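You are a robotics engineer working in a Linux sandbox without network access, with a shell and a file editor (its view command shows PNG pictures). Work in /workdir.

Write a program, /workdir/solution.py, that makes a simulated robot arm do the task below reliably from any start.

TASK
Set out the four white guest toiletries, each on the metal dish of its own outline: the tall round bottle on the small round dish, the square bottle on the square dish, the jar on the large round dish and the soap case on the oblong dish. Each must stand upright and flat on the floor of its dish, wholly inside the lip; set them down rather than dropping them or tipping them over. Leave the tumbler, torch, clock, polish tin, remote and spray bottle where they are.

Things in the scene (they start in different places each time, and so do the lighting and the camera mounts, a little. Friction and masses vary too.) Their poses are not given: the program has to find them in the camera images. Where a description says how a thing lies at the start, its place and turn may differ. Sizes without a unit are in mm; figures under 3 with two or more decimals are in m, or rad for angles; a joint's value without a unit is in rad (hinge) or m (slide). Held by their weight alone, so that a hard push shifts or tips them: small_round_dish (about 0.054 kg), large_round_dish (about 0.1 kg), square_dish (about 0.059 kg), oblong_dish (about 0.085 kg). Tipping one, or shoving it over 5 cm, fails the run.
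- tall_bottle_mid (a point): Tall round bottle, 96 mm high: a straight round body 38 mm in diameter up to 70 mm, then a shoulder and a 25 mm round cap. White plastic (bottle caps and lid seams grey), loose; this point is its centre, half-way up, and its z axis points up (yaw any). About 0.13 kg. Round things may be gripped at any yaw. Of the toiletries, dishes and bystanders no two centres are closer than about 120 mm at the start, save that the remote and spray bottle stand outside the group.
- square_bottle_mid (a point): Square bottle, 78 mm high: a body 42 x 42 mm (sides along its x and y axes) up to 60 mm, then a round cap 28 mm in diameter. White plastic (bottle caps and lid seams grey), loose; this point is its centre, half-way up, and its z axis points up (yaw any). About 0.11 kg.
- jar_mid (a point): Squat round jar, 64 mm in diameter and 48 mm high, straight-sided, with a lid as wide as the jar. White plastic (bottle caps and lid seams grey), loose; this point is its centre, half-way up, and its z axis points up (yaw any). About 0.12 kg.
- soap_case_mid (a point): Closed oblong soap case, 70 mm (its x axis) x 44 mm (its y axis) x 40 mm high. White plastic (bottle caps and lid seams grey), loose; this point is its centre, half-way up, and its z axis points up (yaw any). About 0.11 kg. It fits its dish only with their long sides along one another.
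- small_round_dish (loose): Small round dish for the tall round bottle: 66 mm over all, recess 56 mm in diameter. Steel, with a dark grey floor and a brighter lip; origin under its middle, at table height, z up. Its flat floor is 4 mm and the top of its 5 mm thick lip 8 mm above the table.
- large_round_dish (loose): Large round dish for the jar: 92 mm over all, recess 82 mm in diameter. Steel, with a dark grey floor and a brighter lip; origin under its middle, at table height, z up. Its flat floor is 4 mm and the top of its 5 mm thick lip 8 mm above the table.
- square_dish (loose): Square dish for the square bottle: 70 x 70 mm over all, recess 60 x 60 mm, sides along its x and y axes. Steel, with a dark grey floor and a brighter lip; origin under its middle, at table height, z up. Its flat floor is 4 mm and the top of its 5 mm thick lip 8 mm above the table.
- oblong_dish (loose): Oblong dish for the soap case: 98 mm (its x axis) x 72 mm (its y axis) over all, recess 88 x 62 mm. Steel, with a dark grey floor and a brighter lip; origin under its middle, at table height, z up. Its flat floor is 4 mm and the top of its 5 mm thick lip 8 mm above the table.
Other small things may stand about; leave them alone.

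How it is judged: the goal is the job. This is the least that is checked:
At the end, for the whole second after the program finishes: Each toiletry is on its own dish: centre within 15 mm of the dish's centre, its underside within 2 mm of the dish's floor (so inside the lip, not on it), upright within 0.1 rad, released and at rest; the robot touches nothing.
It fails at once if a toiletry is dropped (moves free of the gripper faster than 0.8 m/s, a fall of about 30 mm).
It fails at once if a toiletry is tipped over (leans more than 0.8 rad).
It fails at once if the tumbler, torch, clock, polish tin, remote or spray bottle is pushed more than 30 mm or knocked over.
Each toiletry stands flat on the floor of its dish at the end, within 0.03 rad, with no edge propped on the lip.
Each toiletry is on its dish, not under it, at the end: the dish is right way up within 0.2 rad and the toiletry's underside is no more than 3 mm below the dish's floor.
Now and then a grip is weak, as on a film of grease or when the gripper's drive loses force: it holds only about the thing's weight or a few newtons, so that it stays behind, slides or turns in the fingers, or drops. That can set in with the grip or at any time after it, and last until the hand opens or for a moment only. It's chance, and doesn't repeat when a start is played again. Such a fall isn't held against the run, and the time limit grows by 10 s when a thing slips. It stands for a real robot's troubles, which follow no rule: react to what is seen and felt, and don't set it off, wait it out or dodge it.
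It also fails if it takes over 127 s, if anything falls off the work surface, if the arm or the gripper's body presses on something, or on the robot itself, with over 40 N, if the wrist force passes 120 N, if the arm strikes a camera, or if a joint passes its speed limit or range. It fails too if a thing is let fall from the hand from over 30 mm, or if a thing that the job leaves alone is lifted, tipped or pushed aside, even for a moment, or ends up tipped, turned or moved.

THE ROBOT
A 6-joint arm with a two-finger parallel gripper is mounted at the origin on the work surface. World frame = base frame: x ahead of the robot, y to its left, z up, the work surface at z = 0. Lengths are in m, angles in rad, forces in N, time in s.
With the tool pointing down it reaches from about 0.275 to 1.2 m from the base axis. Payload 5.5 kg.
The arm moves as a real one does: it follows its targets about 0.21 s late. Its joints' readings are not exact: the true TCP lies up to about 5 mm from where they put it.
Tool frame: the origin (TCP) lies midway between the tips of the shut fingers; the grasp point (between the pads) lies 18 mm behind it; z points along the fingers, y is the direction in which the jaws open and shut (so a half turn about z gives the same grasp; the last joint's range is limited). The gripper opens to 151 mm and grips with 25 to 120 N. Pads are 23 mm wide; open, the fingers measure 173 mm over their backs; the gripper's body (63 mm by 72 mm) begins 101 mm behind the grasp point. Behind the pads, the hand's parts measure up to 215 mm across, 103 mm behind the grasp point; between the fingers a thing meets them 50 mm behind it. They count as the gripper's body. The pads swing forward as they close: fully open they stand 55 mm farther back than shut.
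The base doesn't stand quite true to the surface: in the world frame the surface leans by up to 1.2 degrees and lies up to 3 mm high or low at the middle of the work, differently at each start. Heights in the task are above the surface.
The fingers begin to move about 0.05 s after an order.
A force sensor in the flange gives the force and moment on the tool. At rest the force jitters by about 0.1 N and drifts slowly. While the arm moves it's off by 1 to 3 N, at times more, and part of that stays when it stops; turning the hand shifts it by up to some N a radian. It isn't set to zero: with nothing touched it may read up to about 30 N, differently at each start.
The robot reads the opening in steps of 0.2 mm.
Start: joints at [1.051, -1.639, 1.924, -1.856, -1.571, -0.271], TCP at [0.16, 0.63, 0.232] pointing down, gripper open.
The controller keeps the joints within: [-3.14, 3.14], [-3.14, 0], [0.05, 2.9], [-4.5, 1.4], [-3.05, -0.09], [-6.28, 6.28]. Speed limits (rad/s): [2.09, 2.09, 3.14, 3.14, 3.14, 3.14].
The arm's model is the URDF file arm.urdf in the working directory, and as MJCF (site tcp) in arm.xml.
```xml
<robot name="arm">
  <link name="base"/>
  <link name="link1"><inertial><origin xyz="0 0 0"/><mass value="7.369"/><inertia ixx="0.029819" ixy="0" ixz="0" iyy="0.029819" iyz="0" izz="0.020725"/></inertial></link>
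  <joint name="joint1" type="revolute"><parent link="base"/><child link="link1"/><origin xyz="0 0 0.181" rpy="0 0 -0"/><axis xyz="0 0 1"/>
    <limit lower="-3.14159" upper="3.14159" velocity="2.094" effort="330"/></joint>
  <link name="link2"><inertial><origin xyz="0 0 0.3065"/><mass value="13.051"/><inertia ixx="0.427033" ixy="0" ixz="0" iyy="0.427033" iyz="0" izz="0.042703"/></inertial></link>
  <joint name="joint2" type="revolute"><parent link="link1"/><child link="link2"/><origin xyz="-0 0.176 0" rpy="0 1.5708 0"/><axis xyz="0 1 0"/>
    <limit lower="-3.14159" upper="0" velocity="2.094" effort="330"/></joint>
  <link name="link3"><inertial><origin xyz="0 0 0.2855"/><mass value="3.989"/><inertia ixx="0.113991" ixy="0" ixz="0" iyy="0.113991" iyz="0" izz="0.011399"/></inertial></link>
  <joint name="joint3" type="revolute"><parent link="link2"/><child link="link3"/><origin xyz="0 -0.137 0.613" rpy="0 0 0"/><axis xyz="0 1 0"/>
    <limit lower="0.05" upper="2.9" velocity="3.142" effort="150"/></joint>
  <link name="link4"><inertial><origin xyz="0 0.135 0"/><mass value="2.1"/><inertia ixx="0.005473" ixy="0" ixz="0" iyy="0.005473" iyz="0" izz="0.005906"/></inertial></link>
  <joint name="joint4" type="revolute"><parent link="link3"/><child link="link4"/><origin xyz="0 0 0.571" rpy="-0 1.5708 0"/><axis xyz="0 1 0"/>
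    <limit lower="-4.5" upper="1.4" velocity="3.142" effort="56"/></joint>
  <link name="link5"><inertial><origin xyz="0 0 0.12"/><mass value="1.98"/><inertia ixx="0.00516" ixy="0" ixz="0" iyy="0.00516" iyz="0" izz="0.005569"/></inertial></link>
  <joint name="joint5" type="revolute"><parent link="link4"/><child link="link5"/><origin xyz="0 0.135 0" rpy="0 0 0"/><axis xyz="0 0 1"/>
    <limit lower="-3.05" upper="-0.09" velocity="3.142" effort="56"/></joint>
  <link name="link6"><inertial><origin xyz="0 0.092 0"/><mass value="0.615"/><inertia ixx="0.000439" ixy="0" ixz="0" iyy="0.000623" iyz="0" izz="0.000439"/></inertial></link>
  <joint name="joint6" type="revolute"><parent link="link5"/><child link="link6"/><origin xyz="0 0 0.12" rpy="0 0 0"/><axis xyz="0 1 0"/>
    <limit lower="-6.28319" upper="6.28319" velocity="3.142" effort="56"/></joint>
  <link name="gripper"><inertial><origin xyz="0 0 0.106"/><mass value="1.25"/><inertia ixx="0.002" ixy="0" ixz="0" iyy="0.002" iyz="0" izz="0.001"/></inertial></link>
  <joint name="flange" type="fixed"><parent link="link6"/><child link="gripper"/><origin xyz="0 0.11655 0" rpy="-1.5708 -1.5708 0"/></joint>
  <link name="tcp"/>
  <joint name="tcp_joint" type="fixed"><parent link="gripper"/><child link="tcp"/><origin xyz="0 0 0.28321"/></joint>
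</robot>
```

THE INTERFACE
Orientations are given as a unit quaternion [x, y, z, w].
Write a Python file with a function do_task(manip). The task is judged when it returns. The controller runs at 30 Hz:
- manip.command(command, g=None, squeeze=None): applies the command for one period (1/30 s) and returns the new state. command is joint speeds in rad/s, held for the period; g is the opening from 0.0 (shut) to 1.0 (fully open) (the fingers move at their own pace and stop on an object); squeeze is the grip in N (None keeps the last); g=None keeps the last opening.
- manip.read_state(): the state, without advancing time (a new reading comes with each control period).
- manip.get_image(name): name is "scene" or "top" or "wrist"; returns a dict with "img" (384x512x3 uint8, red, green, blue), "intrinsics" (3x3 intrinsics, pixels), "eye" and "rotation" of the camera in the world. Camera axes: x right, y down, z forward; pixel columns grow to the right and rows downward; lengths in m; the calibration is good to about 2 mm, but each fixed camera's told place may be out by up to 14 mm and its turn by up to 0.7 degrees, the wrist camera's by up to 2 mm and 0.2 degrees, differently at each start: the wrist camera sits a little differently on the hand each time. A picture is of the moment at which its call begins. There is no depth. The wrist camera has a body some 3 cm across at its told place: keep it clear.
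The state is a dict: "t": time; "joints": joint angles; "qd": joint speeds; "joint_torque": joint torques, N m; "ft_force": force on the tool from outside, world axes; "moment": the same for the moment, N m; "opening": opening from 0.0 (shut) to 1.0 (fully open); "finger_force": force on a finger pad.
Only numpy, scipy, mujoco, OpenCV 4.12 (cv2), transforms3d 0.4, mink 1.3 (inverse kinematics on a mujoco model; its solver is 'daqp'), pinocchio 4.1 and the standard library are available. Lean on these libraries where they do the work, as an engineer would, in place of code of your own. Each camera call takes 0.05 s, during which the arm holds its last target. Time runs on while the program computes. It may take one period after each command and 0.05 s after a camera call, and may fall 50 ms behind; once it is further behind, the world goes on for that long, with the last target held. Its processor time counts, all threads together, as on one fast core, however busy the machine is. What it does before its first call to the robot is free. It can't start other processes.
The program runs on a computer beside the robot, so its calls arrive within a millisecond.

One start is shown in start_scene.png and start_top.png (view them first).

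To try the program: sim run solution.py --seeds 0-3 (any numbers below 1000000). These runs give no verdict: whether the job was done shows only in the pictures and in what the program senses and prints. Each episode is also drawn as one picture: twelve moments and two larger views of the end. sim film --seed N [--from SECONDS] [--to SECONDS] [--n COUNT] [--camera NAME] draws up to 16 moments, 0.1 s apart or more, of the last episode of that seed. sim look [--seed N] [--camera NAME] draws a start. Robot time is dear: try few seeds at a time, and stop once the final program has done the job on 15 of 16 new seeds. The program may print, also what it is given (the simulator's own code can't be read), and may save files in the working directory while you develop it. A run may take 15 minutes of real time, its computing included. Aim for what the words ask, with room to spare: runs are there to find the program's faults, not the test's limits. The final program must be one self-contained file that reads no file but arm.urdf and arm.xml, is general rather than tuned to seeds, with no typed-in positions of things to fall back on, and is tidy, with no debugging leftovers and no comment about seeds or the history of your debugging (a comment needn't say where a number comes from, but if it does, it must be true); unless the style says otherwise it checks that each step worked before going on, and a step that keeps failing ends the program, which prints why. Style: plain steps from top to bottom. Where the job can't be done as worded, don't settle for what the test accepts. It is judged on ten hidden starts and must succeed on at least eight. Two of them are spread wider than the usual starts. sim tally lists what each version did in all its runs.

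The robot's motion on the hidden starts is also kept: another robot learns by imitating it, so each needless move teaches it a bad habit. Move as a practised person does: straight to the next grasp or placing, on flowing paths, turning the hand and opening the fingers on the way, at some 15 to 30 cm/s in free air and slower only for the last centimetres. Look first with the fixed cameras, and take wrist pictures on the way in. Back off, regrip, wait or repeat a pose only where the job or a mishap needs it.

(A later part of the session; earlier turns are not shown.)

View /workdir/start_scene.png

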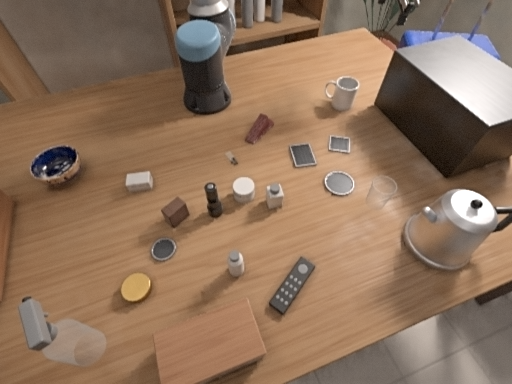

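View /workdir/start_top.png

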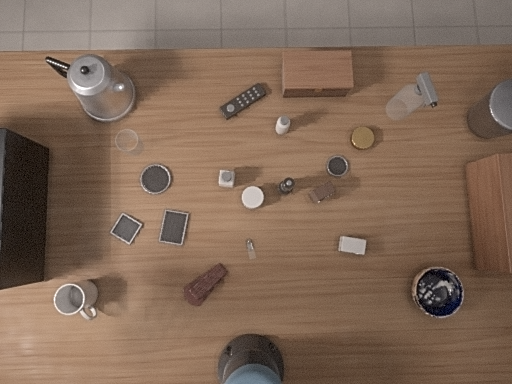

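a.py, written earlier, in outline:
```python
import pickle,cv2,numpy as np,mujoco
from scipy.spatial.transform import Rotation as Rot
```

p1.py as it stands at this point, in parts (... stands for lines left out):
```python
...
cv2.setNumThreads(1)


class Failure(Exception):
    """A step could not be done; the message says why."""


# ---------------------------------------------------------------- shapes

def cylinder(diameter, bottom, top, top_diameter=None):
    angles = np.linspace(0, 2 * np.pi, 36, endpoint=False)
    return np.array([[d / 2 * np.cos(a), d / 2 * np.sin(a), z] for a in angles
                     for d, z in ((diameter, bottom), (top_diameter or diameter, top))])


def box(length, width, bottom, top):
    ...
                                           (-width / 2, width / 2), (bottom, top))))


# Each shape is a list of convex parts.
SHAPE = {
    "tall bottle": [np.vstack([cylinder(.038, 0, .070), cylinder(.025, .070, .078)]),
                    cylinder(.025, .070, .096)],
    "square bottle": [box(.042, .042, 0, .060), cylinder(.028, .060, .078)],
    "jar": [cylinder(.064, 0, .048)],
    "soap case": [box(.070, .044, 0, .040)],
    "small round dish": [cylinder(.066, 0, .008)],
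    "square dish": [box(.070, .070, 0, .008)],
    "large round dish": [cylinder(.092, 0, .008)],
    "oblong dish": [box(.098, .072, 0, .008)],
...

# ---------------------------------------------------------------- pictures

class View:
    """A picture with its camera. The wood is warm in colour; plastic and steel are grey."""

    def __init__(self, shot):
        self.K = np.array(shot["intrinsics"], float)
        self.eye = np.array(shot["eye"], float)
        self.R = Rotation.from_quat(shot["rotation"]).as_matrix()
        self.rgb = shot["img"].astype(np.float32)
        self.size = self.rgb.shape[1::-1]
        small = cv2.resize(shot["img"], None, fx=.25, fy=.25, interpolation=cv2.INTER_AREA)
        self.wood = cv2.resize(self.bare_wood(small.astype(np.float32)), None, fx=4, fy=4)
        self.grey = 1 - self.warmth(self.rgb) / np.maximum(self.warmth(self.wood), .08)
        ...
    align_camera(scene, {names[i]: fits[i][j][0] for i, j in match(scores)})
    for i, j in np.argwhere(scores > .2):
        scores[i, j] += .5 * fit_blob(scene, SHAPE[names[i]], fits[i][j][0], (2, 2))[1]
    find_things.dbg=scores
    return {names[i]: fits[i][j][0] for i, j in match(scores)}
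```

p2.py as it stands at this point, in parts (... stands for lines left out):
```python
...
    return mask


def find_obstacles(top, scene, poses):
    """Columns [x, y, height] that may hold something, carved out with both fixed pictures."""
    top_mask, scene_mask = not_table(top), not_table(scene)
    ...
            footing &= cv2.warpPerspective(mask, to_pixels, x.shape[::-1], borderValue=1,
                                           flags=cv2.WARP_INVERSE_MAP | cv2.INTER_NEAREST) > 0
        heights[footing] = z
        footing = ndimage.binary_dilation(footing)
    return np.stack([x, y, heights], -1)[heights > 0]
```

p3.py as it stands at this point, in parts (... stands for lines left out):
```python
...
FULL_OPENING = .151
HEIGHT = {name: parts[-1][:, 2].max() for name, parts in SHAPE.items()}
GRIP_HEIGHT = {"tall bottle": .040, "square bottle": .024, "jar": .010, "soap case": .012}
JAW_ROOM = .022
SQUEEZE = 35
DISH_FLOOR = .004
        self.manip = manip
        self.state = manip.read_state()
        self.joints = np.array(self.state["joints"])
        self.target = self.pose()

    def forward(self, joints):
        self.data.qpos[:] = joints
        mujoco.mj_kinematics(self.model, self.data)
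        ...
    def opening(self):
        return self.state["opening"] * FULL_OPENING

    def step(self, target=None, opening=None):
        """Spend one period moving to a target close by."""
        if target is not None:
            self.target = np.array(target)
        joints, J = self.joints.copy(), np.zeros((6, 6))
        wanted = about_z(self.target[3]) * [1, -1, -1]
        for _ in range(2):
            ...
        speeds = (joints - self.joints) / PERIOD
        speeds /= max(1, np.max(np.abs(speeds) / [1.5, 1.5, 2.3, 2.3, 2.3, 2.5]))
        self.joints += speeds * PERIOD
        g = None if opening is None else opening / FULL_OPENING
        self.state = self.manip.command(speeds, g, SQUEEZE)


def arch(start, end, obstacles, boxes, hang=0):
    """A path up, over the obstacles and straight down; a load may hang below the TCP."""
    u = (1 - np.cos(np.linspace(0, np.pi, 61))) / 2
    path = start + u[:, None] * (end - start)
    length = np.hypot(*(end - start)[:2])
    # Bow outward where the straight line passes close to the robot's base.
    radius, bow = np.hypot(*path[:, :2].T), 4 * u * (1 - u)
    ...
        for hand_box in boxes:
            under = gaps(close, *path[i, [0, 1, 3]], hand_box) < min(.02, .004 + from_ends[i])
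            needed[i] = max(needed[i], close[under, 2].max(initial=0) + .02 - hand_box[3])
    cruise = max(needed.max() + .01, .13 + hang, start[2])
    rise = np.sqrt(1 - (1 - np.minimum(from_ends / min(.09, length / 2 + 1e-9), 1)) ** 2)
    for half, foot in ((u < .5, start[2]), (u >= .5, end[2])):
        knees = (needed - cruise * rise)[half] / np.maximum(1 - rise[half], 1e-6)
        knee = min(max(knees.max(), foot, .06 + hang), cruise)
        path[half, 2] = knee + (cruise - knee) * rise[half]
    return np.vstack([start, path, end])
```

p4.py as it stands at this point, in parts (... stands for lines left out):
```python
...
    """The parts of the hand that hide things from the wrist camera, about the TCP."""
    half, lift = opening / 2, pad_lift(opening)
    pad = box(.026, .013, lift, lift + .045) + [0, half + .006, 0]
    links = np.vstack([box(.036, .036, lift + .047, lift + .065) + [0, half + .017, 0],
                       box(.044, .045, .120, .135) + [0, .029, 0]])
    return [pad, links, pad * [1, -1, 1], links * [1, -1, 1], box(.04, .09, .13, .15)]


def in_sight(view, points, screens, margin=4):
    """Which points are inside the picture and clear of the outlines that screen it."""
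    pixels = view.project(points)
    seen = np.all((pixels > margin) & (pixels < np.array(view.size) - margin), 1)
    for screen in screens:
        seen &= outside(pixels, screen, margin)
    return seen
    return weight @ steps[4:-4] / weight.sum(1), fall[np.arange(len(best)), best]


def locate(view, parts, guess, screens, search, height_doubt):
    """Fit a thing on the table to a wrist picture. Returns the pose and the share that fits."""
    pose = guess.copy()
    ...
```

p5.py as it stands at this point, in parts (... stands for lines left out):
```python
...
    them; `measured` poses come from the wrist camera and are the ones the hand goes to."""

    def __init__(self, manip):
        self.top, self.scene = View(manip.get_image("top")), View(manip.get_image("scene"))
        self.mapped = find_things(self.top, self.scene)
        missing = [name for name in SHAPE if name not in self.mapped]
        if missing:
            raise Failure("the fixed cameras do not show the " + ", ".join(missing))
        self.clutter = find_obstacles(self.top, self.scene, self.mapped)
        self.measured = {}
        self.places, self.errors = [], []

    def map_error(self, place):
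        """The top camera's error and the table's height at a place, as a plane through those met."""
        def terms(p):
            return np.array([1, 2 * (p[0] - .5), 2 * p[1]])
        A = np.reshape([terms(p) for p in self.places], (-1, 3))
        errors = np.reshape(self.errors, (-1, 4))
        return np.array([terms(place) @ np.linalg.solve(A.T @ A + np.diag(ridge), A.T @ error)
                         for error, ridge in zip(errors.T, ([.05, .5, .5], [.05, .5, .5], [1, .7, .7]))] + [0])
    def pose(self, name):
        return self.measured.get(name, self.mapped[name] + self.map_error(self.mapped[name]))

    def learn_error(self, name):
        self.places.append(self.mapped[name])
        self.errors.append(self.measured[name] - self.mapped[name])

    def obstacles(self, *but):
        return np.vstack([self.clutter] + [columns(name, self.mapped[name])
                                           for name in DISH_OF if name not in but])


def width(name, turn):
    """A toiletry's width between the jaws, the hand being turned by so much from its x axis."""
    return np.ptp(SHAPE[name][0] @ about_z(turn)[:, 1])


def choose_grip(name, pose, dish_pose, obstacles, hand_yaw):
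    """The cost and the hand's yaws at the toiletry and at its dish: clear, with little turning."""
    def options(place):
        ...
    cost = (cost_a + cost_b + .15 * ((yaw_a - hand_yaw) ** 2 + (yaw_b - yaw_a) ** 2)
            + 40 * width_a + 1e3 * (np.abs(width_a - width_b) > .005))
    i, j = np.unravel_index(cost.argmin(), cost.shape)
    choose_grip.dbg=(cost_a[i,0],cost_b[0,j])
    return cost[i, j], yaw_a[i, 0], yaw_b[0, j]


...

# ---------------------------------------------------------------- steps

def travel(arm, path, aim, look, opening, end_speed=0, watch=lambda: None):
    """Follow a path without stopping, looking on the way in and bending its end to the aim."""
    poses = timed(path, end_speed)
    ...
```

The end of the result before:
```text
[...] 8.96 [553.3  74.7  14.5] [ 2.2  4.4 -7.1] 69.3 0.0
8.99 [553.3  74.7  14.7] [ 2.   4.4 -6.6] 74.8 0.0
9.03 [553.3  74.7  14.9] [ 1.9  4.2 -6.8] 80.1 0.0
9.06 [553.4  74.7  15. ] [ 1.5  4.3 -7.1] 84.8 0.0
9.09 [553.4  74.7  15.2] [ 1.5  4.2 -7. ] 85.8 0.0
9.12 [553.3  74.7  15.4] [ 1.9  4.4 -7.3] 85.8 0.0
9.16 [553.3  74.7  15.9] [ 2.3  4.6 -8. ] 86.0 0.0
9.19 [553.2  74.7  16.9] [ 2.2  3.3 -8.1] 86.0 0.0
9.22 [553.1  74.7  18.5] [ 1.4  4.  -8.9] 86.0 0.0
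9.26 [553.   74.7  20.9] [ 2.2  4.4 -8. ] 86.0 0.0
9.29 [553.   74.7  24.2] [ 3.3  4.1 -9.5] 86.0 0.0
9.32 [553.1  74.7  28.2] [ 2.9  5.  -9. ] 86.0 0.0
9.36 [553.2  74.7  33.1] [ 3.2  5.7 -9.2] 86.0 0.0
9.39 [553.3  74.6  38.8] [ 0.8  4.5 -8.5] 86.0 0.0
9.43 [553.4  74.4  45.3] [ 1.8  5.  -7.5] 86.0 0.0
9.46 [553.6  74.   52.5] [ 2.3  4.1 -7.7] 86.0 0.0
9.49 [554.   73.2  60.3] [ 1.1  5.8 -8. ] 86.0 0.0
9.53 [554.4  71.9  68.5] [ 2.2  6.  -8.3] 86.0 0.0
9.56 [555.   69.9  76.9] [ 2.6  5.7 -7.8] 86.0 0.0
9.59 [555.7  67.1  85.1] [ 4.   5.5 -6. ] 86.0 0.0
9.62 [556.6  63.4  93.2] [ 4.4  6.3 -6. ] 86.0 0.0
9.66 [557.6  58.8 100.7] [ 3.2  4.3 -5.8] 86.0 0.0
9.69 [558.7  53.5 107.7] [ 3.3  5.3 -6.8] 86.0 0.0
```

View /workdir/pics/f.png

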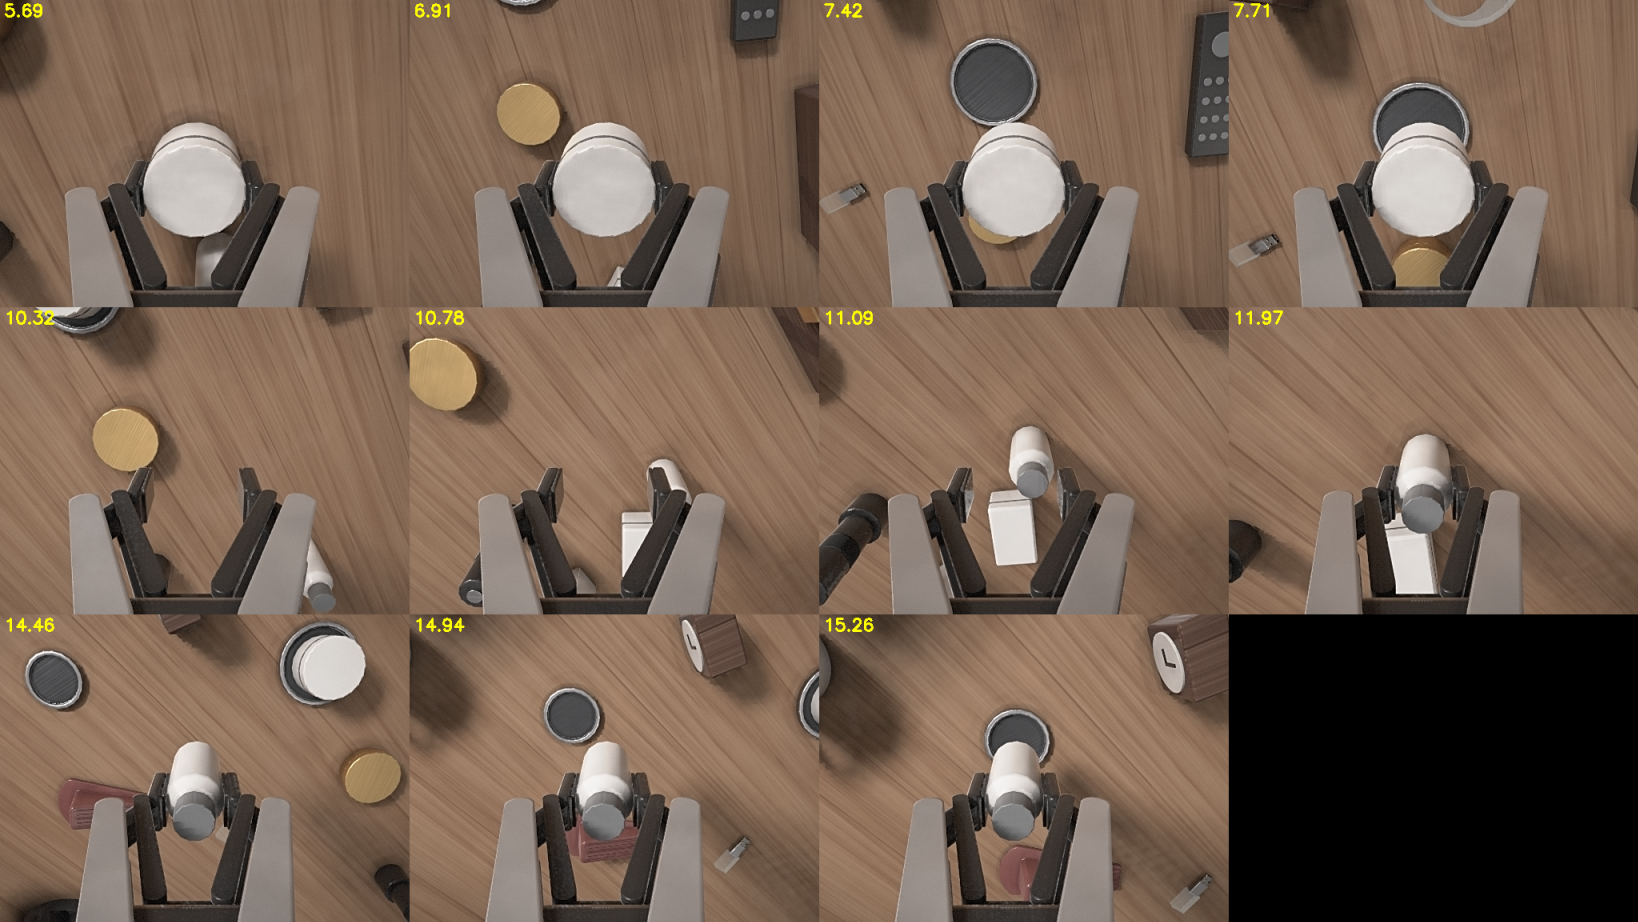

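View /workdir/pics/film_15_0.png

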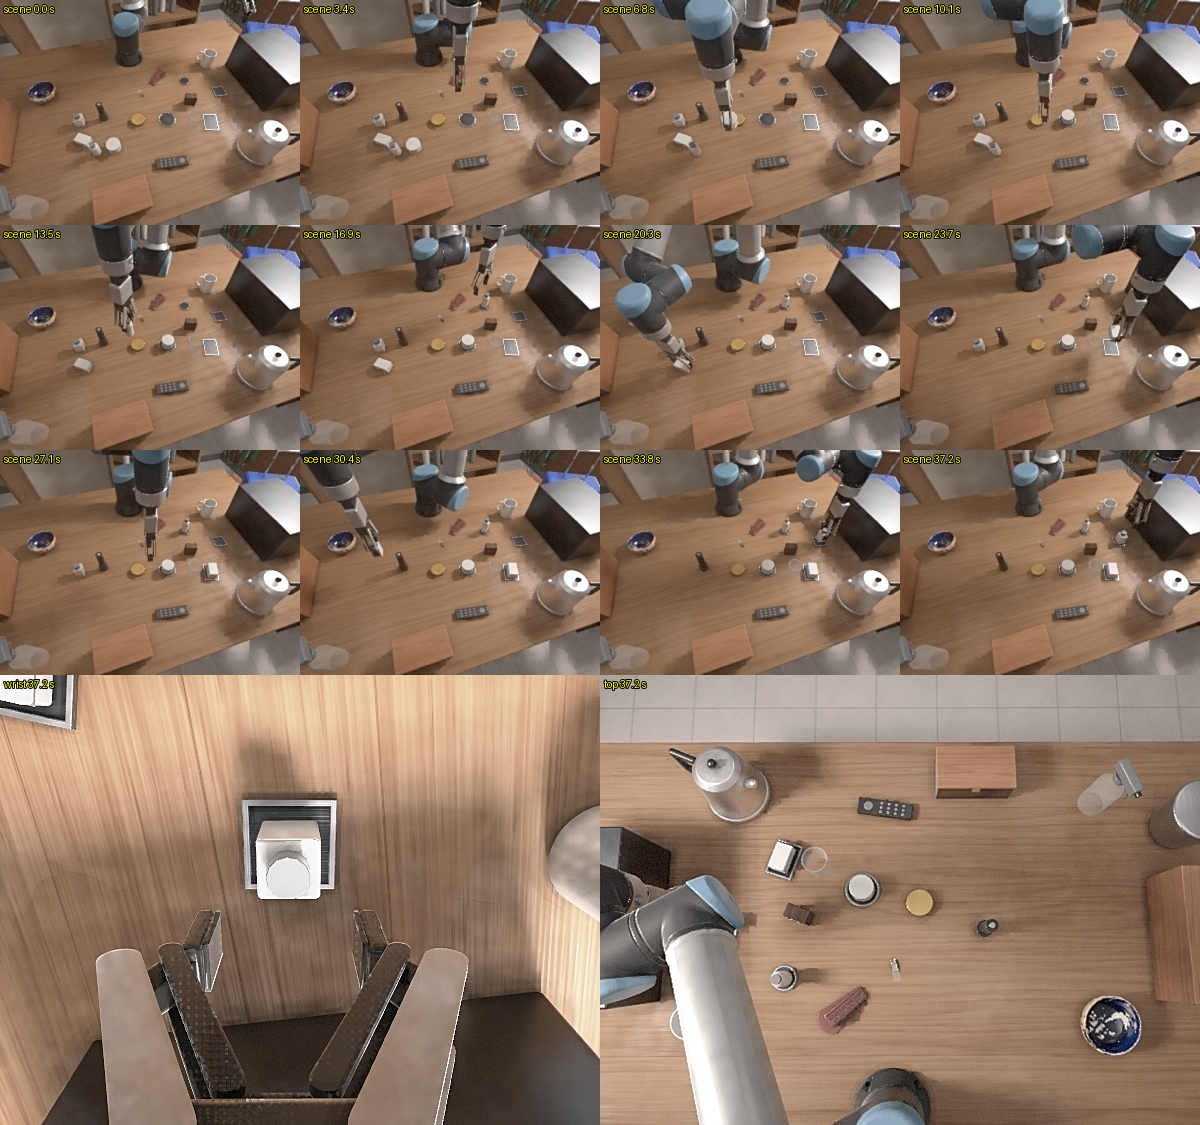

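```bash
cd /workdir; cat > ed.py <<'E'
def sub(f,*pairs):
    s=open(f).read()
    for a,b in pairs:
        assert a in s,a
        s=s.replace(a,b)
    open(f,'w').write(s)
E
python - <<'E'
from ed import sub
sub('p1.py',
('''class Failure(Exception):
    """A step could not be done; the message says why."""
''','''class Mishap(Exception):
    """A step went wrong and may be tried again."""


class Failure(Exception):
    """The job cannot go on; the message says why."""
'''),
('''def cylinder(diameter, bottom, top, top_diameter=None):
    angles = np.linspace(0, 2 * np.pi, 36, endpoint=False)
    return np.array([[d / 2 * np.cos(a), d / 2 * np.sin(a), z] for a in angles
                     for d, z in ((diameter, bottom), (top_diameter or diameter, top))])
''','''def cylinder(diameter, bottom, top):
    radius = diameter / 2 - .0003  # the round things have facets, so look a little smaller
    return np.array([[radius * np.cos(a), radius * np.sin(a), z]
                     for a in np.arange(36) * np.pi / 18 for z in (bottom, top)])
'''),
('''# Each shape''','''def rounded_box(length, width, height, edge=.001):
    return np.vstack([box(length - 2 * edge, width - 2 * edge, 0, height),
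                      box(length, width - 2 * edge, edge, height - edge),
                      box(length - 2 * edge, width, edge, height - edge)])


# Each shape'''),
('box(.042, .042, 0, .060)','rounded_box(.042, .042, .060)'),('box(.070, .044, 0, .040)','rounded_box(.070, .044, .040)'),
(', 0, .008)',', .004, .008)'),
('''class View:
    """A picture with its camera. The wood is warm in colour; plastic and steel are grey."""

    def __init__(self, shot):
        self.K = np.array(shot["intrinsics"], float)
        self.eye = np.array(shot["eye"], float)
        self.R = Rotation.from_quat(shot["rotation"]).as_matrix()
        self.rgb = shot["img"].astype(np.float32)
''','''class View:
    """A picture with its camera. The wood is warm in colour; plastic and steel are grey."""

    def __init__(self, shot):
        self.K = np.array(shot["intrinsics"], float)
        self.eye = np.array(shot["eye"], float)
        self.R = Rotation.from_quat(shot["rotation"]).as_matrix()
        self.rgb = shot["img"].astype(np.float32)
        self.screens = []
'''),
('''40)

    @static''','''40)
        self.white = np.minimum(self.grey, .8) * np.clip(2 * self.bright - 1, 0, 1)

    @static'''))
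sub('p2.py',('''        footing = ndimage.binary_dilation(footing)
''','''        if z < .015:
            footprint = ndimage.binary_dilation(footing, iterations=2)
        footing = ndimage.binary_dilation(footing) & footprint
'''))
sub('p3.py',('JAW_ROOM = .022','JAW_ROOM = .026'),
('''        self.target = self.pose()
''','''        self.target = self.pose()
        self.stride = np.zeros(4)
'''),
('''        if target is not None:
            self.target = np.array(target)
''','''        target = self.target if target is None else np.array(target)
        self.stride, self.target = target - self.target, target
'''),
('''SQUEEZE)


def arch(start, end, obstacles, boxes, hang=0):
    """A path up, over the obstacles and straight down; a load may hang below the TCP."""''','''SQUEEZE)

    def brake(self):
        for _ in range(5):
            self.step(self.target + .5 * self.stride)

    def move_fingers(self, opening):
        """Move the fingers until they arrive or come to rest on something."""
        past = []
        while len(past) < 5 or (np.ptp(past[-3:]) > .0005 and len(past) < 60):
            self.step(opening=opening)
            past.append(self.opening())
            if abs(past[-1] - opening) < .004:
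                break


def arch(start, end, obstacles, boxes, low):
    """A path straight up, over the obstacles and straight down, bending only above `low`."""'''),
('.13 + hang, start[2])','.125 - min(b[3] for b in boxes), max(low) + .03, start[2])'),
('min(.09, length','min(.11, length'),
('''    for half, foot in ((u < .5, start[2]), (u >= .5, end[2])):''','''    for half, foot in ((u < .5, max(start[2], low[0])), (u >= .5, max(end[2], low[1]))):'''),
('foot, .06 + hang)','foot)'))
s=open('p4.py').read()
s=s[:s.index('def locate')].replace('def in_sight(view, points, screens, margin=4)','def in_sight(view, points, margin=4)').replace('in screens:','in view.screens:').replace('box(.036, .036, lift + .047, lift + .065) + [0, half + .017, 0]','box(.036, .032, lift + .047, lift + .065) + [0, half + .019, 0]').replace('box(.044, .045, .120, .135) + [0, .029, 0]','box(.044, .042, .120, .135) + [0, .031, 0]')
s+='''def contrast(cue, pixels, normals):
    """How much stronger the cue is just inside an outline than just outside it."""
    inner, outer = (sample(cue, pixels + step * normals[None]) for step in (-4, 4))
    return np.sum(np.clip(inner, 0, .5) - np.clip(outer, 0, .5), -1)


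def fit_edges(view, cue, parts, place, start, guess, doubt):
    """Adjust the values for which place(values) puts a shape's outline on the picture's edges.

    Returns the values, or None if too little of the outline lies on edges."""
    values, stiffness = np.array(start, float), np.array(doubt) ** -2.
    for reach in (8, 5, 3, 2, 2):
        R, origin = place(values)
        points, normals = outline(view, [part @ R.T + origin for part in parts], 72)
        offset, fall = find_edges(view, view.project(points), normals, reach, cue)
        seen = in_sight(view, points)
        nudged = [place(values + 1e-4 * unit) for unit in np.eye(len(values))]
        motions = [((points - origin) @ R @ R2.T + origin2 - points) / 1e-4 for R2, origin2 in nudged]
        J = shift_along_normals(view, points, normals, motions)
        weight = .15 * seen * np.minimum(fall / .3, 1) ** 2 / (1 + (3 * offset / reach) ** 2)
        values = values + np.linalg.solve(J.T * weight @ J + np.diag(stiffness),
                                          J.T * weight @ offset + stiffness * (guess - values))
    on_edges = np.mean(seen & (fall > .1) & (np.abs(offset) < 1.5))
    print('      fit', np.round(values * 1e3, 1).tolist(), '%.2f/%.2f' % (on_edges, seen.mean()))  #DBG
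    return values if on_edges > max(.25, .65 * seen.mean()) else None


def locate(view, name, guess, search, height_doubt):
    """The pose of a standing thing within `search` pixels of a guess, or None."""
    cue = view.white if name in DISH_OF else view.grey
    points, normals = outline(view, posed(SHAPE[name], guess), 32)
    seen = in_sight(view, points)
    if seen.mean() < .25:
        return None
    shifts = np.array(list(itertools.product(range(-search, search + 1, 3), repeat=2)))
    best = contrast(cue, view.project(points[seen]) + shifts[:, None], normals[seen]).argmax()
    start = [*view.on_plane(view.project(guess[:3]) + shifts[best], guess[2]), guess[3]]
    return fit_edges(view, cue, SHAPE[name], lambda pose: (about_z(pose[3]), pose[:3]), start,
                     guess, [.05, .05, height_doubt, .3 if name in SYMMETRY else 1e-4])


class WristCamera:
    """Takes wrist pictures, and tells beforehand how much of a thing one would show."""

    def __init__(self, arm):
        self.arm = arm
        self.first, self.first_hand = View(arm.manip.get_image("wrist")), arm.pose()

    def screened(self, view, hand, load):
        parts = posed(hand_parts(self.arm.opening()) + list(load), hand)
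        view.screens = [hull(view, part) for part in parts]
        return view

    def take(self, load=()):
        hand = self.arm.pose()
        return self.screened(View(self.arm.manip.get_image("wrist")), hand, load)

    def share_in_sight(self, name, pose, load=()):
        view, hand = self.screened(self.first, self.first_hand, load), self.arm.pose()
        about_hand = [(part - hand[:3]) @ about_z(hand[3]) for part in posed(SHAPE[name], pose)]
        return in_sight(view, outline(view, posed(about_hand, self.first_hand))[0]).mean()


class Grip:
    """A toiletry in the hand. `seat` is where its underside is, ahead of the TCP and above
    it, and how it leans between the pads; `turn` is the hand's yaw less the toiletry's."""

    def __init__(self, name, turn, dish_yaw):
        self.name, self.turn, self.dish_yaw = name, turn, dish_yaw
        self.width = width(name, turn)
        self.seat = np.array([0, -GRIP_HEIGHT[name], 0])
        self.closed = False

    def place(self, seat, hand):
        lean = Rotation.from_rotvec([0, seat[2], 0]).as_matrix()
        yawed = about_z(hand[3])
        return yawed @ lean @ about_z(-self.turn), hand[:3] + yawed @ [seat[0], 0, seat[1]]

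    def parts(self, seat, hand=np.zeros(4)):
        R, origin = self.place(seat, hand)
        return [part @ R.T + origin for part in SHAPE[self.name]]

    def hang(self):
        return -self.parts(self.seat)[0][:, 2].min()

    def update(self, view, hand):
        """Measure the seat in a wrist picture. Returns whether the toiletry was seen."""
        def fit(seat):
            return fit_edges(view, view.white, SHAPE[self.name], lambda s: self.place(s, hand),
                             seat, seat, [.002, .004, .08])

        def score(seat):
            points, normals = outline(view, self.parts(seat, hand), 32)
            return contrast(view.white, view.project(points), normals)[0]

        seat = fit(self.seat)
        if seat is None:
            below_pads = GRIP_HEIGHT[self.name] + .018 + np.arange(0, .05, .005)
            seat = fit(max((np.array([-d * np.sin(lean), .018 - d * np.cos(lean), lean])
                            for d in below_pads for lean in np.linspace(-.48, .48, 9)), key=score))
        if seat is not None:
            self.seat = seat
        return seat is not None


'''
open('p4.py','w').write(s)
s=open('p5.py').read()
s=s[:s.index('def travel')].replace("    choose_grip.dbg=(cost_a[i,0],cost_b[0,j])\n","    choose_grip.dbg=(cost_a[i,0],cost_b[0,j])  #DBG\n")
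s=s.replace('''self.top, self.scene = View''','top, scene = View').replace('self.top, self.scene','top, scene')
s=s.replace('''                                           for name in DISH_OF if name not in but])
''','''                                           for name in DISH_OF if name not in but])

    def route(self, start, end, obstacles, boxes, low):
        """An arch between two poses of the hand, planned on the top camera's map."""
        first, last = self.map_error(start), self.map_error(end)
        path = arch(start - first, end - last, obstacles, boxes, low)
        gone = np.hypot(*(path - path[0])[:, :2].T)[:, None]
        return path + first + gone / (gone[-1] + 1e-9) * (last - first)
''')
s+='''def follow(arm, path, aim=None, end_speed=0):
    """Follow a path, easing over to where aim() now puts its end. Yields after each period."""
    poses = timed(path, end_speed)
    bend, bend_rate = np.zeros(4), np.zeros(4)
    arm.step(poses[1])
    began, index = arm.state["t"], 1
    while index < len(poses) - 1:
        index = min((arm.state["t"] - began) / PERIOD + 2, index + 1.4)
        if aim:
            bend_rate += PERIOD * (120 * (aim() - path[-1] - bend) - 19 * bend_rate)
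            bend += PERIOD * bend_rate
        arm.step([np.interp(index, range(len(poses)), column) for column in poses.T] + bend)
        yield np.linalg.norm((arm.pose() - path[-1] - bend)[:3])


def move_straight(arm, *poses):
    for _ in follow(arm, np.array([arm.target, *poses])):
        pass
    arm.brake()


def measure(table, view, name):
    """Update a thing's pose from a wrist picture. Returns whether it was seen."""
    pose = locate(view, name, table.pose(name), 21 if name in table.measured else 45, .004)
    if pose is not None:
        table.measured[name] = pose
    return pose is not None


def plan_grip(arm, table, name):
    pose = table.mapped[name]
    _, yaw, dish_yaw = choose_grip(name, pose, table.mapped[DISH_OF[name]],
                                   table.obstacles(name), arm.target[3])
    print(name, np.round(choose_grip.dbg, 2), np.round([yaw, dish_yaw], 2), np.round(table.pose(name) * 1e3).tolist(), np.round(table.pose(DISH_OF[name]) * 1e3).tolist())  #DBG
    return Grip(name, yaw - pose[3], dish_yaw)


def reach(arm, camera, table, grip):
    """Bring the open fingers down round a toiletry, correcting the aim on the way in."""
    name, opening = grip.name, grip.width + JAW_ROOM

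    def aim():
        return table.pose(name) + [0, 0, GRIP_HEIGHT[name], grip.turn]

    if name in table.measured and np.all(np.abs(aim() - arm.target) < [.012, .012, 1, .3]):
        arm.move_fingers(opening)
        path = np.array([arm.target, aim()])
    else:
        path = table.route(arm.target, aim(), table.obstacles(),
                           hand_boxes(max(opening, arm.opening())), (.05, HEIGHT[name] + .035))
    print('   heights', np.round(path[[1, len(path) // 2, -2], 2], 3))  #DBG
    next_look = .26
    for distance in follow(arm, path, aim):
        if arm.pose()[2] > path[1, 2]:
            arm.jaws = opening
        if (.035 < distance < next_look
                and camera.share_in_sight(name, table.pose(name)) > (.95 if distance > .13 else .7)):
            print('   %.2f d=%.3f' % (arm.state['t'], distance))  #DBG
            next_look = distance * (.5 if measure(table, camera.take(), name) else .85)
        if name not in table.measured and distance < HEIGHT[name] - GRIP_HEIGHT[name] + .03:
            raise Mishap("the wrist camera does not show it where it should be")
    for _ in range(2):
        arm.step((arm.target + aim()) / 2)


def grasp(arm, grip):
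    """Close the fingers and check that they are pressing on a thing of the right width."""
    arm.move_fingers(0)
    grip.closed = True
    print('   %.2f grip %.1f %.1f' % (arm.state['t'], arm.opening() * 1e3, arm.state['finger_force']))  #DBG
    if abs(arm.opening() - grip.width) > .005 or arm.state["finger_force"] < .3 * SQUEEZE:
        release(arm, grip)
        raise Mishap("the fingers did not get a firm grip")


def carry(arm, camera, table, grip, onto, hand_yaw):
    """Carry the toiletry to just above a dish or its own old place, watching the grip."""
    start, held_width = arm.pose(), arm.opening()
    to_dish = onto != grip.name
    turn = hand_yaw - table.mapped[onto][3]

    def aim():
        pose = table.pose(onto) + [0, 0, to_dish * DISH_FLOOR + grip.hang() + HOVER, turn]
        return pose - np.append(about_z(pose[3])[:, 0] * grip.seat[0], 0)

    half_x, half_y, _ = np.abs(grip.parts(grip.seat)[0]).max(0)
    boxes = hand_boxes(held_width) + [(0, half_x, half_y, -grip.hang())]
    if np.hypot(*(aim() - arm.target)[:2]) < .01 and not to_dish:
        path = np.array([arm.target, aim()])
    else:
        path = table.route(arm.target, aim(), table.obstacles(grip.name), boxes,
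                           (grip.hang() + .04, grip.hang() + .06))
    print('   heights', np.round(path[[1, len(path) // 2, -2], 2], 3))  #DBG
    next_look = .26
    for distance in follow(arm, path, aim, TOUCH_SPEED):
        hand = arm.pose()
        if arm.opening() < held_width - .004:
            raise Mishap("it slipped out of the grip")
        if not grip.lifted and hand[2] > start[2] + .015:
            grip.lifted = True
            if (not grip.update(camera.take(), hand) or grip.hang() > GRIP_HEIGHT[grip.name] + .008
                    or arm.state["finger_force"] < .3 * SQUEEZE):
                raise Mishap("the grip did not hold as the hand rose")
        elif .03 < distance < next_look:
            load = grip.parts(grip.seat)
            if camera.share_in_sight(onto, table.pose(onto), load) > min(.9, 6 * distance):
                print('   %.2f d=%.3f' % (arm.state['t'], distance))  #DBG
                view = camera.take()
                grip.update(view, hand)
                camera.screened(view, hand, grip.parts(grip.seat))
                next_look = distance * (.5 if not to_dish or measure(table, view, onto) else .8)
    if onto not in table.measured:
        raise Mishap(f"the wrist camera does not show the {onto}")
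    return aim()


def set_down(arm, above):
    """Lower slowly until the force sensor feels the toiletry land."""
    forces = []
    while arm.pose()[2] > above[2] - HOVER - .009:
        arm.step(arm.target + .3 * (above - arm.target) * [1, 1, 0, 1]
                 - [0, 0, TOUCH_SPEED * PERIOD, 0])
        forces.append(arm.state["ft_force"][2])
        expected = arm.pose()[2] < above[2] - HOVER / 2
        held_up = arm.pose()[2] - arm.target[2] > .007 and len(forces) > 5
        if forces[-1] - np.median(forces) > (2.5 if expected else 5) or held_up:
            break
    print('   %.2f touch' % arm.state['t'], len(forces), np.round((arm.pose() - above)[2] * 1e3 + HOVER * 1e3, 1), round(forces[-1] - np.median(forces), 1))  #DBG
    arm.step([*arm.target[:2], arm.pose()[2], arm.target[3]])


def release(arm, grip):
    arm.move_fingers(grip.width + JAW_ROOM)
    grip.closed = False
    if arm.opening() < grip.width + .005:
        raise Failure("the fingers do not open")


def check_on_dish(camera, table, grip):
    """Check in a wrist picture that the released toiletry stands well inside the lip."""
    name, dish = grip.name, DISH_OF[grip.name]
    dish_pose = table.pose(dish)
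    expected = np.array([*dish_pose[:2], dish_pose[2] + DISH_FLOOR, camera.arm.pose()[3] - grip.turn])
    pose = locate(camera.take(), name, expected, 24, .002)
    table.put(name, expected if pose is None else pose)
    if pose is None:
        raise Mishap("it is not seen standing on its dish")
    if lip_gap(name, pose, dish_pose) < .002:
        raise Mishap("it is too close to the lip of its dish")


def lip_gap(name, pose, dish_pose):
    """The least gap between a toiletry and the inside of its dish's lip."""
    recess = SHAPE[DISH_OF[name]][0].max(0)[:2] - .005
    body = ((posed(SHAPE[name], pose)[0] - dish_pose[:3]) @ about_z(dish_pose[3]))[:, :2]
    print('   gap %.1f' % (1e3 * np.min(recess - (np.abs(body) if name in SYMMETRY else np.hypot(*body.T)[:, None]))))  #DBG
    return np.min(recess - (np.abs(body) if name in SYMMETRY else np.hypot(*body.T)[:, None]))


def empty_hand(arm, camera, table, grip):
    """Stop, put a toiletry that is still held back where it stood, and open the fingers."""
    arm.brake()
    while grip.closed:
        arm.move_fingers(0)
        try:
            if arm.opening() > .015:
                grip.lifted = True
                grip.update(camera.take(), arm.pose())
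                yaw = table.mapped[grip.name][3] + grip.turn
                set_down(arm, carry(arm, camera, table, grip, grip.name, yaw))
            release(arm, grip)
        except Mishap:
            arm.brake()


def find_again(arm, camera, table, name):
    pose = locate(camera.take(), name, table.pose(name), 45, .003)
    if pose is None:
        move_straight(arm, [*arm.target[:2], .22, arm.target[3]])
        camera.take(); arm.manip.get_image('top'); arm.manip.get_image('scene')
        raise Failure(f"the {name} is not seen standing anywhere")
    table.put(name, pose)


def set_out(arm, camera, table, name):
    """Put one toiletry on its dish."""
    for _ in range(ATTEMPTS):
        grip = plan_grip(arm, table, name)
        try:
            reach(arm, camera, table, grip)
            table.learn_error(name)
            grasp(arm, grip)
            above = carry(arm, camera, table, grip, DISH_OF[name], grip.dish_yaw)
            table.learn_error(DISH_OF[name])
            set_down(arm, above)
            release(arm, grip)
            check_on_dish(camera, table, grip)
            return
        except Mishap as mishap:
            print(f"{name}: {mishap}")
            print('   MISHAP %.2f' % arm.state['t'])  #DBG
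            empty_hand(arm, camera, table, grip)
            find_again(arm, camera, table, name)
    raise Failure(f"the {name} is not on its dish after {ATTEMPTS} attempts")


def do_task(manip):
    arm = Arm(manip)
    try:
        table = Table(manip)
        camera = WristCamera(arm)
        for name in choose_order(table, arm.target):
            set_out(arm, camera, table, name)
        move_straight(arm, arm.target + [0, 0, .09, 0])
        print("All four toiletries are on their dishes.")
    except Failure as failure:
        print(f"Stopped: {failure}.")
'''
s=s.replace('''    def learn_error(self, name):
        self.places.append(self.mapped[name])
        self.errors.append(self.measured[name] - self.mapped[name])
''','''    def learn_error(self, name):
        self.errors.setdefault(name, (self.mapped[name], self.measured[name] - self.mapped[name]))

    def put(self, name, pose):
        """Note where a toiletry has come to stand."""
        self.measured[name], self.mapped[name] = pose, pose - self.map_error(pose)
''').replace('self.places, self.errors = [], []','self.errors = {}').replace('for p in self.places]','for p, _ in self.errors.values()]').replace('np.reshape(self.errors, (-1, 4))','np.reshape([error for _, error in self.errors.values()], (-1, 4))')
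s=s.replace('''steps

''','''steps

ATTEMPTS = 5
HOVER = .010  # the last part of the way down is gone by feel
TOUCH_SPEED = .018


''')
open('p5.py','w').write(s)
sub('p4.py',('self.closed = False','self.closed = self.lifted = False'))
sub('p3.py',('def step(self, target=None, opening=None)','def step(self, target=None)'),('''        g = None if opening is None else opening / FULL_OPENING
''',''),('speeds, g, SQ','speeds, self.jaws / FULL_OPENING, SQ'),('self.step(opening=opening)','self.step()'),('        past = []\n','        self.jaws, past = opening, []\n'),
('''        self.stride = np.zeros(4)
''','''        self.stride = np.zeros(4)
        self.jaws = FULL_OPENING
'''))
sub('p1.py',('find_things.dbg=scores','find_things.dbg=scores  #DBG'))
sub('rec.py',("    f='data","    r.get_image('wrist');r.get_image('top');r.get_image('scene')\n    f='data"))
E
cat p[1-5].py > main.py; rm p[1-5].py; cat main.py rec.py > dev.py; sim run dev.py --seeds 2-4
```

```text
seed 2: ran (28.38 s, 0.32 s of it while the program computed)
  peaks (forces smoothed over 0.04 s; joint_speed as a share of its limit): {'wrist_N': 28.02, 'joint_speed': 0.45}
  printed:
    square bottle [1.38 0.  ] [2.54 2.14] [469.0, 351.0, -0.0, 972.0] [404.0, 257.0, 0.0, 573.0]
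       heights [0.232 0.232 0.113]
       1.97 d=0.240
          fit [464.1, 339.5, 0.2, 1088.2] 0.99/1.00
       2.62 d=0.114
          fit [462.5, 342.8, 0.4, 1076.3] 0.97/1.00
       2.90 d=0.051
          fit [462.4, 343.1, 1.2, 1079.0] 0.99/1.00
       3.68 grip 41.3 36.9
       heights [0.065 0.15  0.085]
       3.75 d=0.116
          fit [-0.4, -24.3, -16.8] 0.46/0.56
          fit [397.4, 248.5, -1.8, 584.4] 0.79/0.83
          fit [-0.5, -24.9, -23.9] 0.38/0.56
       4.95 d=0.055
          fit [-0.6, -25.2, -21.0] 0.41/0.56
          fit [398.0, 248.8, -1.1, 575.5] 0.64/0.64
       6.17 touch 24 -0.6 21.6
          fit [399.6, 249.5, 5.2, 570.6] 0.95/0.96
       gap 7.2
    soap case [0. 0.] [0.9  1.16] [640.0, 216.0, 0.0, 900.0] [368.0, -416.0, -0.0, 1156.0]
       heights [0.092 0.117 0.075]
       7.78 d=0.152
          fit [636.2, 214.0, 0.3, 875.6] 0.94/0.96
       8.37 d=0.074
          fit [631.7, 216.2, 0.5, 886.0] 0.99/1.00
       9.32 grip 43.1 37.7
       heights [0.052 0.142 0.072]
          fit [-0.8, -12.6, -22.8] 0.46/0.53
       12.40 d=0.074
          fit [-0.9, -13.0, -34.6] 0.49/0.54
          fit [365.8, -415.5, -1.3, 1134.2] 0.40/0.49
       12.62 d=0.036
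          fit [-1.0, -13.1, -32.4] 0.43/0.54
          fit [366.2, -415.9, -3.8, 1139.7] 0.49/0.53
       14.10 touch 36 -7.4 20.5
          fit [368.2, -416.2, -2.3, 1141.1] 0.86/0.92
       gap 7.1
    jar [0.01 0.  ] [1.14 1.14] [507.0, -339.0, -2.0, 38.0] [536.0, -449.0, -2.0, -2.0]
       heights [0.047 0.111 0.081]
       15.22 d=0.136
          fit [509.3, -336.1, -2.1, 38.5] 0.96/1.00
       15.73 d=0.062
          fit [508.6, -336.2, -4.8, 38.5] 1.00/1.00
       16.62 grip 63.0 38.3
       heights [0.047 0.132 0.066]
          fit [-0.9, -10.8, 7.3] 0.51/0.57
       17.70 d=0.087
          fit [-1.2, -11.5, 8.8] 0.51/0.58
          fit [538.7, -448.0, -4.5, -2.1] 0.56/0.56
       17.95 d=0.040
          fit [-1.4, -11.8, 7.6] 0.51/0.58
          fit [538.7, -447.5, -6.0, -2.1] 0.58/0.58
       19.13 touch 26 -1.7 15.4
          fit [540.3, -448.0, -1.9, 38.5] 0.88/0.92
       gap 7.3
    tall bottle [0. 0.] [0.62 0.62] [565.0, -170.0, -3.0, -25.0] [540.0, 278.0, 0.0, 196.0]
       heights [0.046 0.157 0.128]
       20.68 d=0.165
          fit [563.7, -166.1, -1.7, -24.7] 0.97/1.00
       21.30 d=0.078
          fit [562.5, -166.8, -1.4, -24.7] 1.00/1.00
       22.22 grip 36.4 35.8
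       heights [0.077 0.164 0.1  ]
          fit [-0.5, -41.0, -9.3] 0.48/0.64
       23.83 d=0.195
          fit [-0.6, -41.4, -25.1] 0.58/0.63
          fit [536.2, 281.1, 0.1, 196.2] 0.94/1.00
       24.32 d=0.097
          fit [-0.8, -42.2, -19.4] 0.55/0.64
          fit [535.6, 279.6, -0.4, 196.2] 0.92/0.92
       24.60 d=0.044
          fit [-0.9, -42.9, -23.0] 0.51/0.63
          fit [534.5, 278.1, -0.8, 196.2] 0.68/0.68
       25.58 touch 19 2.4 21.3
          fit [535.1, 276.7, 6.0, -24.7] 0.87/1.00
       gap 7.5
    All four toiletries are on their dishes.
    data/run_40234.pkl
seed 3: ran (28.26 s, 0.28 s of it while the program computed)
  peaks (forces smoothed over 0.04 s; joint_speed as a share of its limit): {'wrist_N': 25.4, 'joint_speed': 0.48}
  printed:
    soap case [0.64 0.  ] [0.12 0.34] [405.0, 304.0, -0.0, 1691.0] [420.0, -174.0, 0.0, 1913.0]
       heights [0.232 0.232 0.075]
       1.82 d=0.258
          fit [404.1, 309.1, -2.6, 1662.3] 0.99/1.00
       2.51 d=0.124
          fit [403.9, 310.3, -3.7, 1664.5] 0.97/1.00
       2.79 d=0.059
          fit [403.7, 310.3, -3.5, 1663.3] 0.97/1.00
       3.61 grip 69.1 39.2
       heights [0.05  0.135 0.071]
          fit [-0.3, -12.4, 12.2] 0.60/0.61
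       5.26 d=0.218
          fit [-0.5, -13.1, -0.0] 0.56/0.60
          fit [418.0, -170.4, -5.7, 1903.8] 0.90/0.92
       5.84 d=0.097
          fit [-0.6, -13.4, -0.6] 0.56/0.60
          fit [417.9, -168.6, -5.4, 1909.1] 0.61/0.61
       6.12 d=0.044
          fit [-0.7, -13.4, 5.2] 0.56/0.61
          fit [418.3, -168.2, -4.9, 1909.4] 0.53/0.53
       7.34 touch 26 -2.1 3.2
          fit [419.1, -168.3, -1.3, 1902.6] 0.94/1.00
       gap 8.1
    square bottle [0.35 0.  ] [-0.01 -0.75] [583.0, -43.0, -3.0, -7.0] [677.0, 30.0, -3.0, 818.0]
       heights [0.047 0.161 0.11 ]
       8.72 d=0.169
          fit [579.9, -41.3, -3.8, 30.4] 0.99/1.00
       9.24 d=0.080
          fit [578.9, -41.0, -2.0, 16.8] 0.96/1.00
       9.46 d=0.038
          fit [579.5, -41.3, -0.6, 21.7] 0.94/1.00
       10.18 grip 41.3 37.0
       heights [0.062 0.147 0.082]
          fit [0.6, -25.2, -25.9] 0.56/0.56
       10.76 d=0.127
          fit [0.5, -25.9, -30.7] 0.54/0.57
          fit [677.7, 33.6, -0.5, 817.2] 0.74/0.74
       11.51 d=0.062
          fit [0.6, -26.3, -40.5] 0.46/0.59
          fit [676.1, 35.5, 0.3, 817.6] 0.62/0.62
       11.69 d=0.031
          fit [0.5, -26.5, -41.6] 0.56/0.59
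          fit [676.0, 35.5, 0.8, 819.5] 0.57/0.57
       12.78 touch 25 -1.7 3.3
          fit [674.9, 35.2, 6.0, -758.1] 0.90/1.00
       gap 7.8
    tall bottle [0. 0.] [-1.54 -1.54] [530.0, 160.0, -2.0, 37.0] [321.0, -329.0, -3.0, 80.0]
       heights [0.087 0.16  0.129]
       14.36 d=0.126
          fit [528.8, 161.3, -1.4, 37.4] 0.59/0.74
       14.84 d=0.058
          fit [529.3, 161.4, -1.5, 37.4] 0.69/1.00
       15.69 grip 36.6 35.1
       heights [0.078 0.218 0.097]
          fit [0.0, -41.0, -10.3] 0.43/0.64
       18.01 d=0.189
          fit [0.0, -42.1, -12.8] 0.37/0.64
          fit [0.2, -41.1, -6.4] 0.35/0.64
          fit [323.8, -327.1, -6.0, 80.1] 1.00/1.00
       18.46 d=0.089
          fit [0.2, -42.3, -16.2] 0.42/0.64
          fit [323.8, -326.0, -8.5, 80.1] 0.76/0.76
       18.71 d=0.039
          fit [0.1, -43.2, -23.5] 0.52/0.64
          fit [323.8, -325.6, -9.8, 80.1] 0.69/0.69
       19.89 touch 26 -1.8 20.7
          fit [323.4, -325.8, -4.9, 37.4] 0.76/1.00
       gap 8.5
    jar [0. 0.] [-1.27 -1.01] [607.0, -299.0, -3.0, -53.0] [447.0, -348.0, -5.0, -122.0]
       heights [0.1   0.113 0.08 ]
       21.41 d=0.176
          fit [608.9, -297.7, -2.3, -53.2] 0.83/1.00
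       21.96 d=0.085
          fit [607.1, -297.3, -1.7, -53.2] 0.92/1.00
       22.24 d=0.039
          fit [607.0, -297.2, -1.4, -53.2] 0.94/1.00
       22.96 grip 63.0 37.8
       heights [0.047 0.131 0.066]
          fit [0.4, -10.1, -3.5] 0.56/0.57
       23.57 d=0.168
          fit [0.2, -10.3, -2.8] 0.44/0.57
          fit [445.6, -346.5, -6.9, -122.1] 0.78/1.00
       24.16 d=0.084
          fit [0.6, -10.0, -9.4] 0.38/0.57
          fit [447.3, -347.4, -6.6, -122.1] 0.58/0.58
       24.41 d=0.038
          fit [0.7, -10.0, -11.8] 0.51/0.57
          fit [447.6, -347.8, -5.1, -122.1] 0.57/0.57
       25.46 touch 22 0.2 21.3
          fit [447.8, -348.7, -0.1, 208.6] 0.90/1.00
       gap 8.1
    All four toiletries are on their dishes.
    data/run_73101.pkl
seed 4: ran (13.07 s, 0.53 s of it while the program computed)
  peaks (forces smoothed over 0.04 s; joint_speed as a share of its limit): {'wrist_N': 6.64, 'joint_speed': 0.31}
  printed:
    soap case [9.75 0.  ] [ 0.1  -1.15] [574.0, 313.0, -0.0, 1669.0] [305.0, -338.0, 0.0, 419.0]
       heights [0.232 0.232 0.075]
       2.48 d=0.257
          fit [578.5, 306.9, -1.7, 1668.0] 1.00/1.00
       3.13 d=0.126
          fit [576.6, 308.4, -3.4, 1662.8] 0.90/1.00
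       3.42 d=0.060
          fit [576.2, 308.6, -4.0, 1669.1] 0.83/1.00
       4.23 grip 69.3 40.1
       heights [0.148 0.171 0.072]
          fit [-0.4, -11.3, 13.5] 0.60/0.60
       7.22 d=0.222
          fit [-0.4, -10.9, 18.9] 0.57/0.61
          fit [312.2, -351.4, 1.6, 422.4] 0.81/0.81
       7.80 d=0.111
          fit [-0.2, -11.0, 10.2] 0.53/0.60
          fit [313.7, -348.4, 3.0, 417.9] 0.72/0.72
       8.08 d=0.050
          fit [-0.3, -11.1, 9.9] 0.31/0.60
          fit [-10.8, -10.6, 339.7] 0.58/0.58
          fit [314.0, -348.0, 3.7, 415.9] 0.53/0.53
       9.50 touch 31 -5.5 3.3
          fit [318.9, -359.5, 9.2, 418.4] 0.61/0.99
    soap case: it is not seen standing on its dish
       MISHAP 9.73
          fit [322.8, -353.5, 7.8, 412.9] 0.46/1.00
    Stopped: the soap case is not seen standing anywhere.
    data/run_84219.pkl
seed 2 drawn, picture: /workdir/pics/film_18_2.png
seed 3 drawn, picture: /workdir/pics/film_18_3.png
seed 4 drawn, picture: /workdir/pics/film_18_4.png
3 run
```

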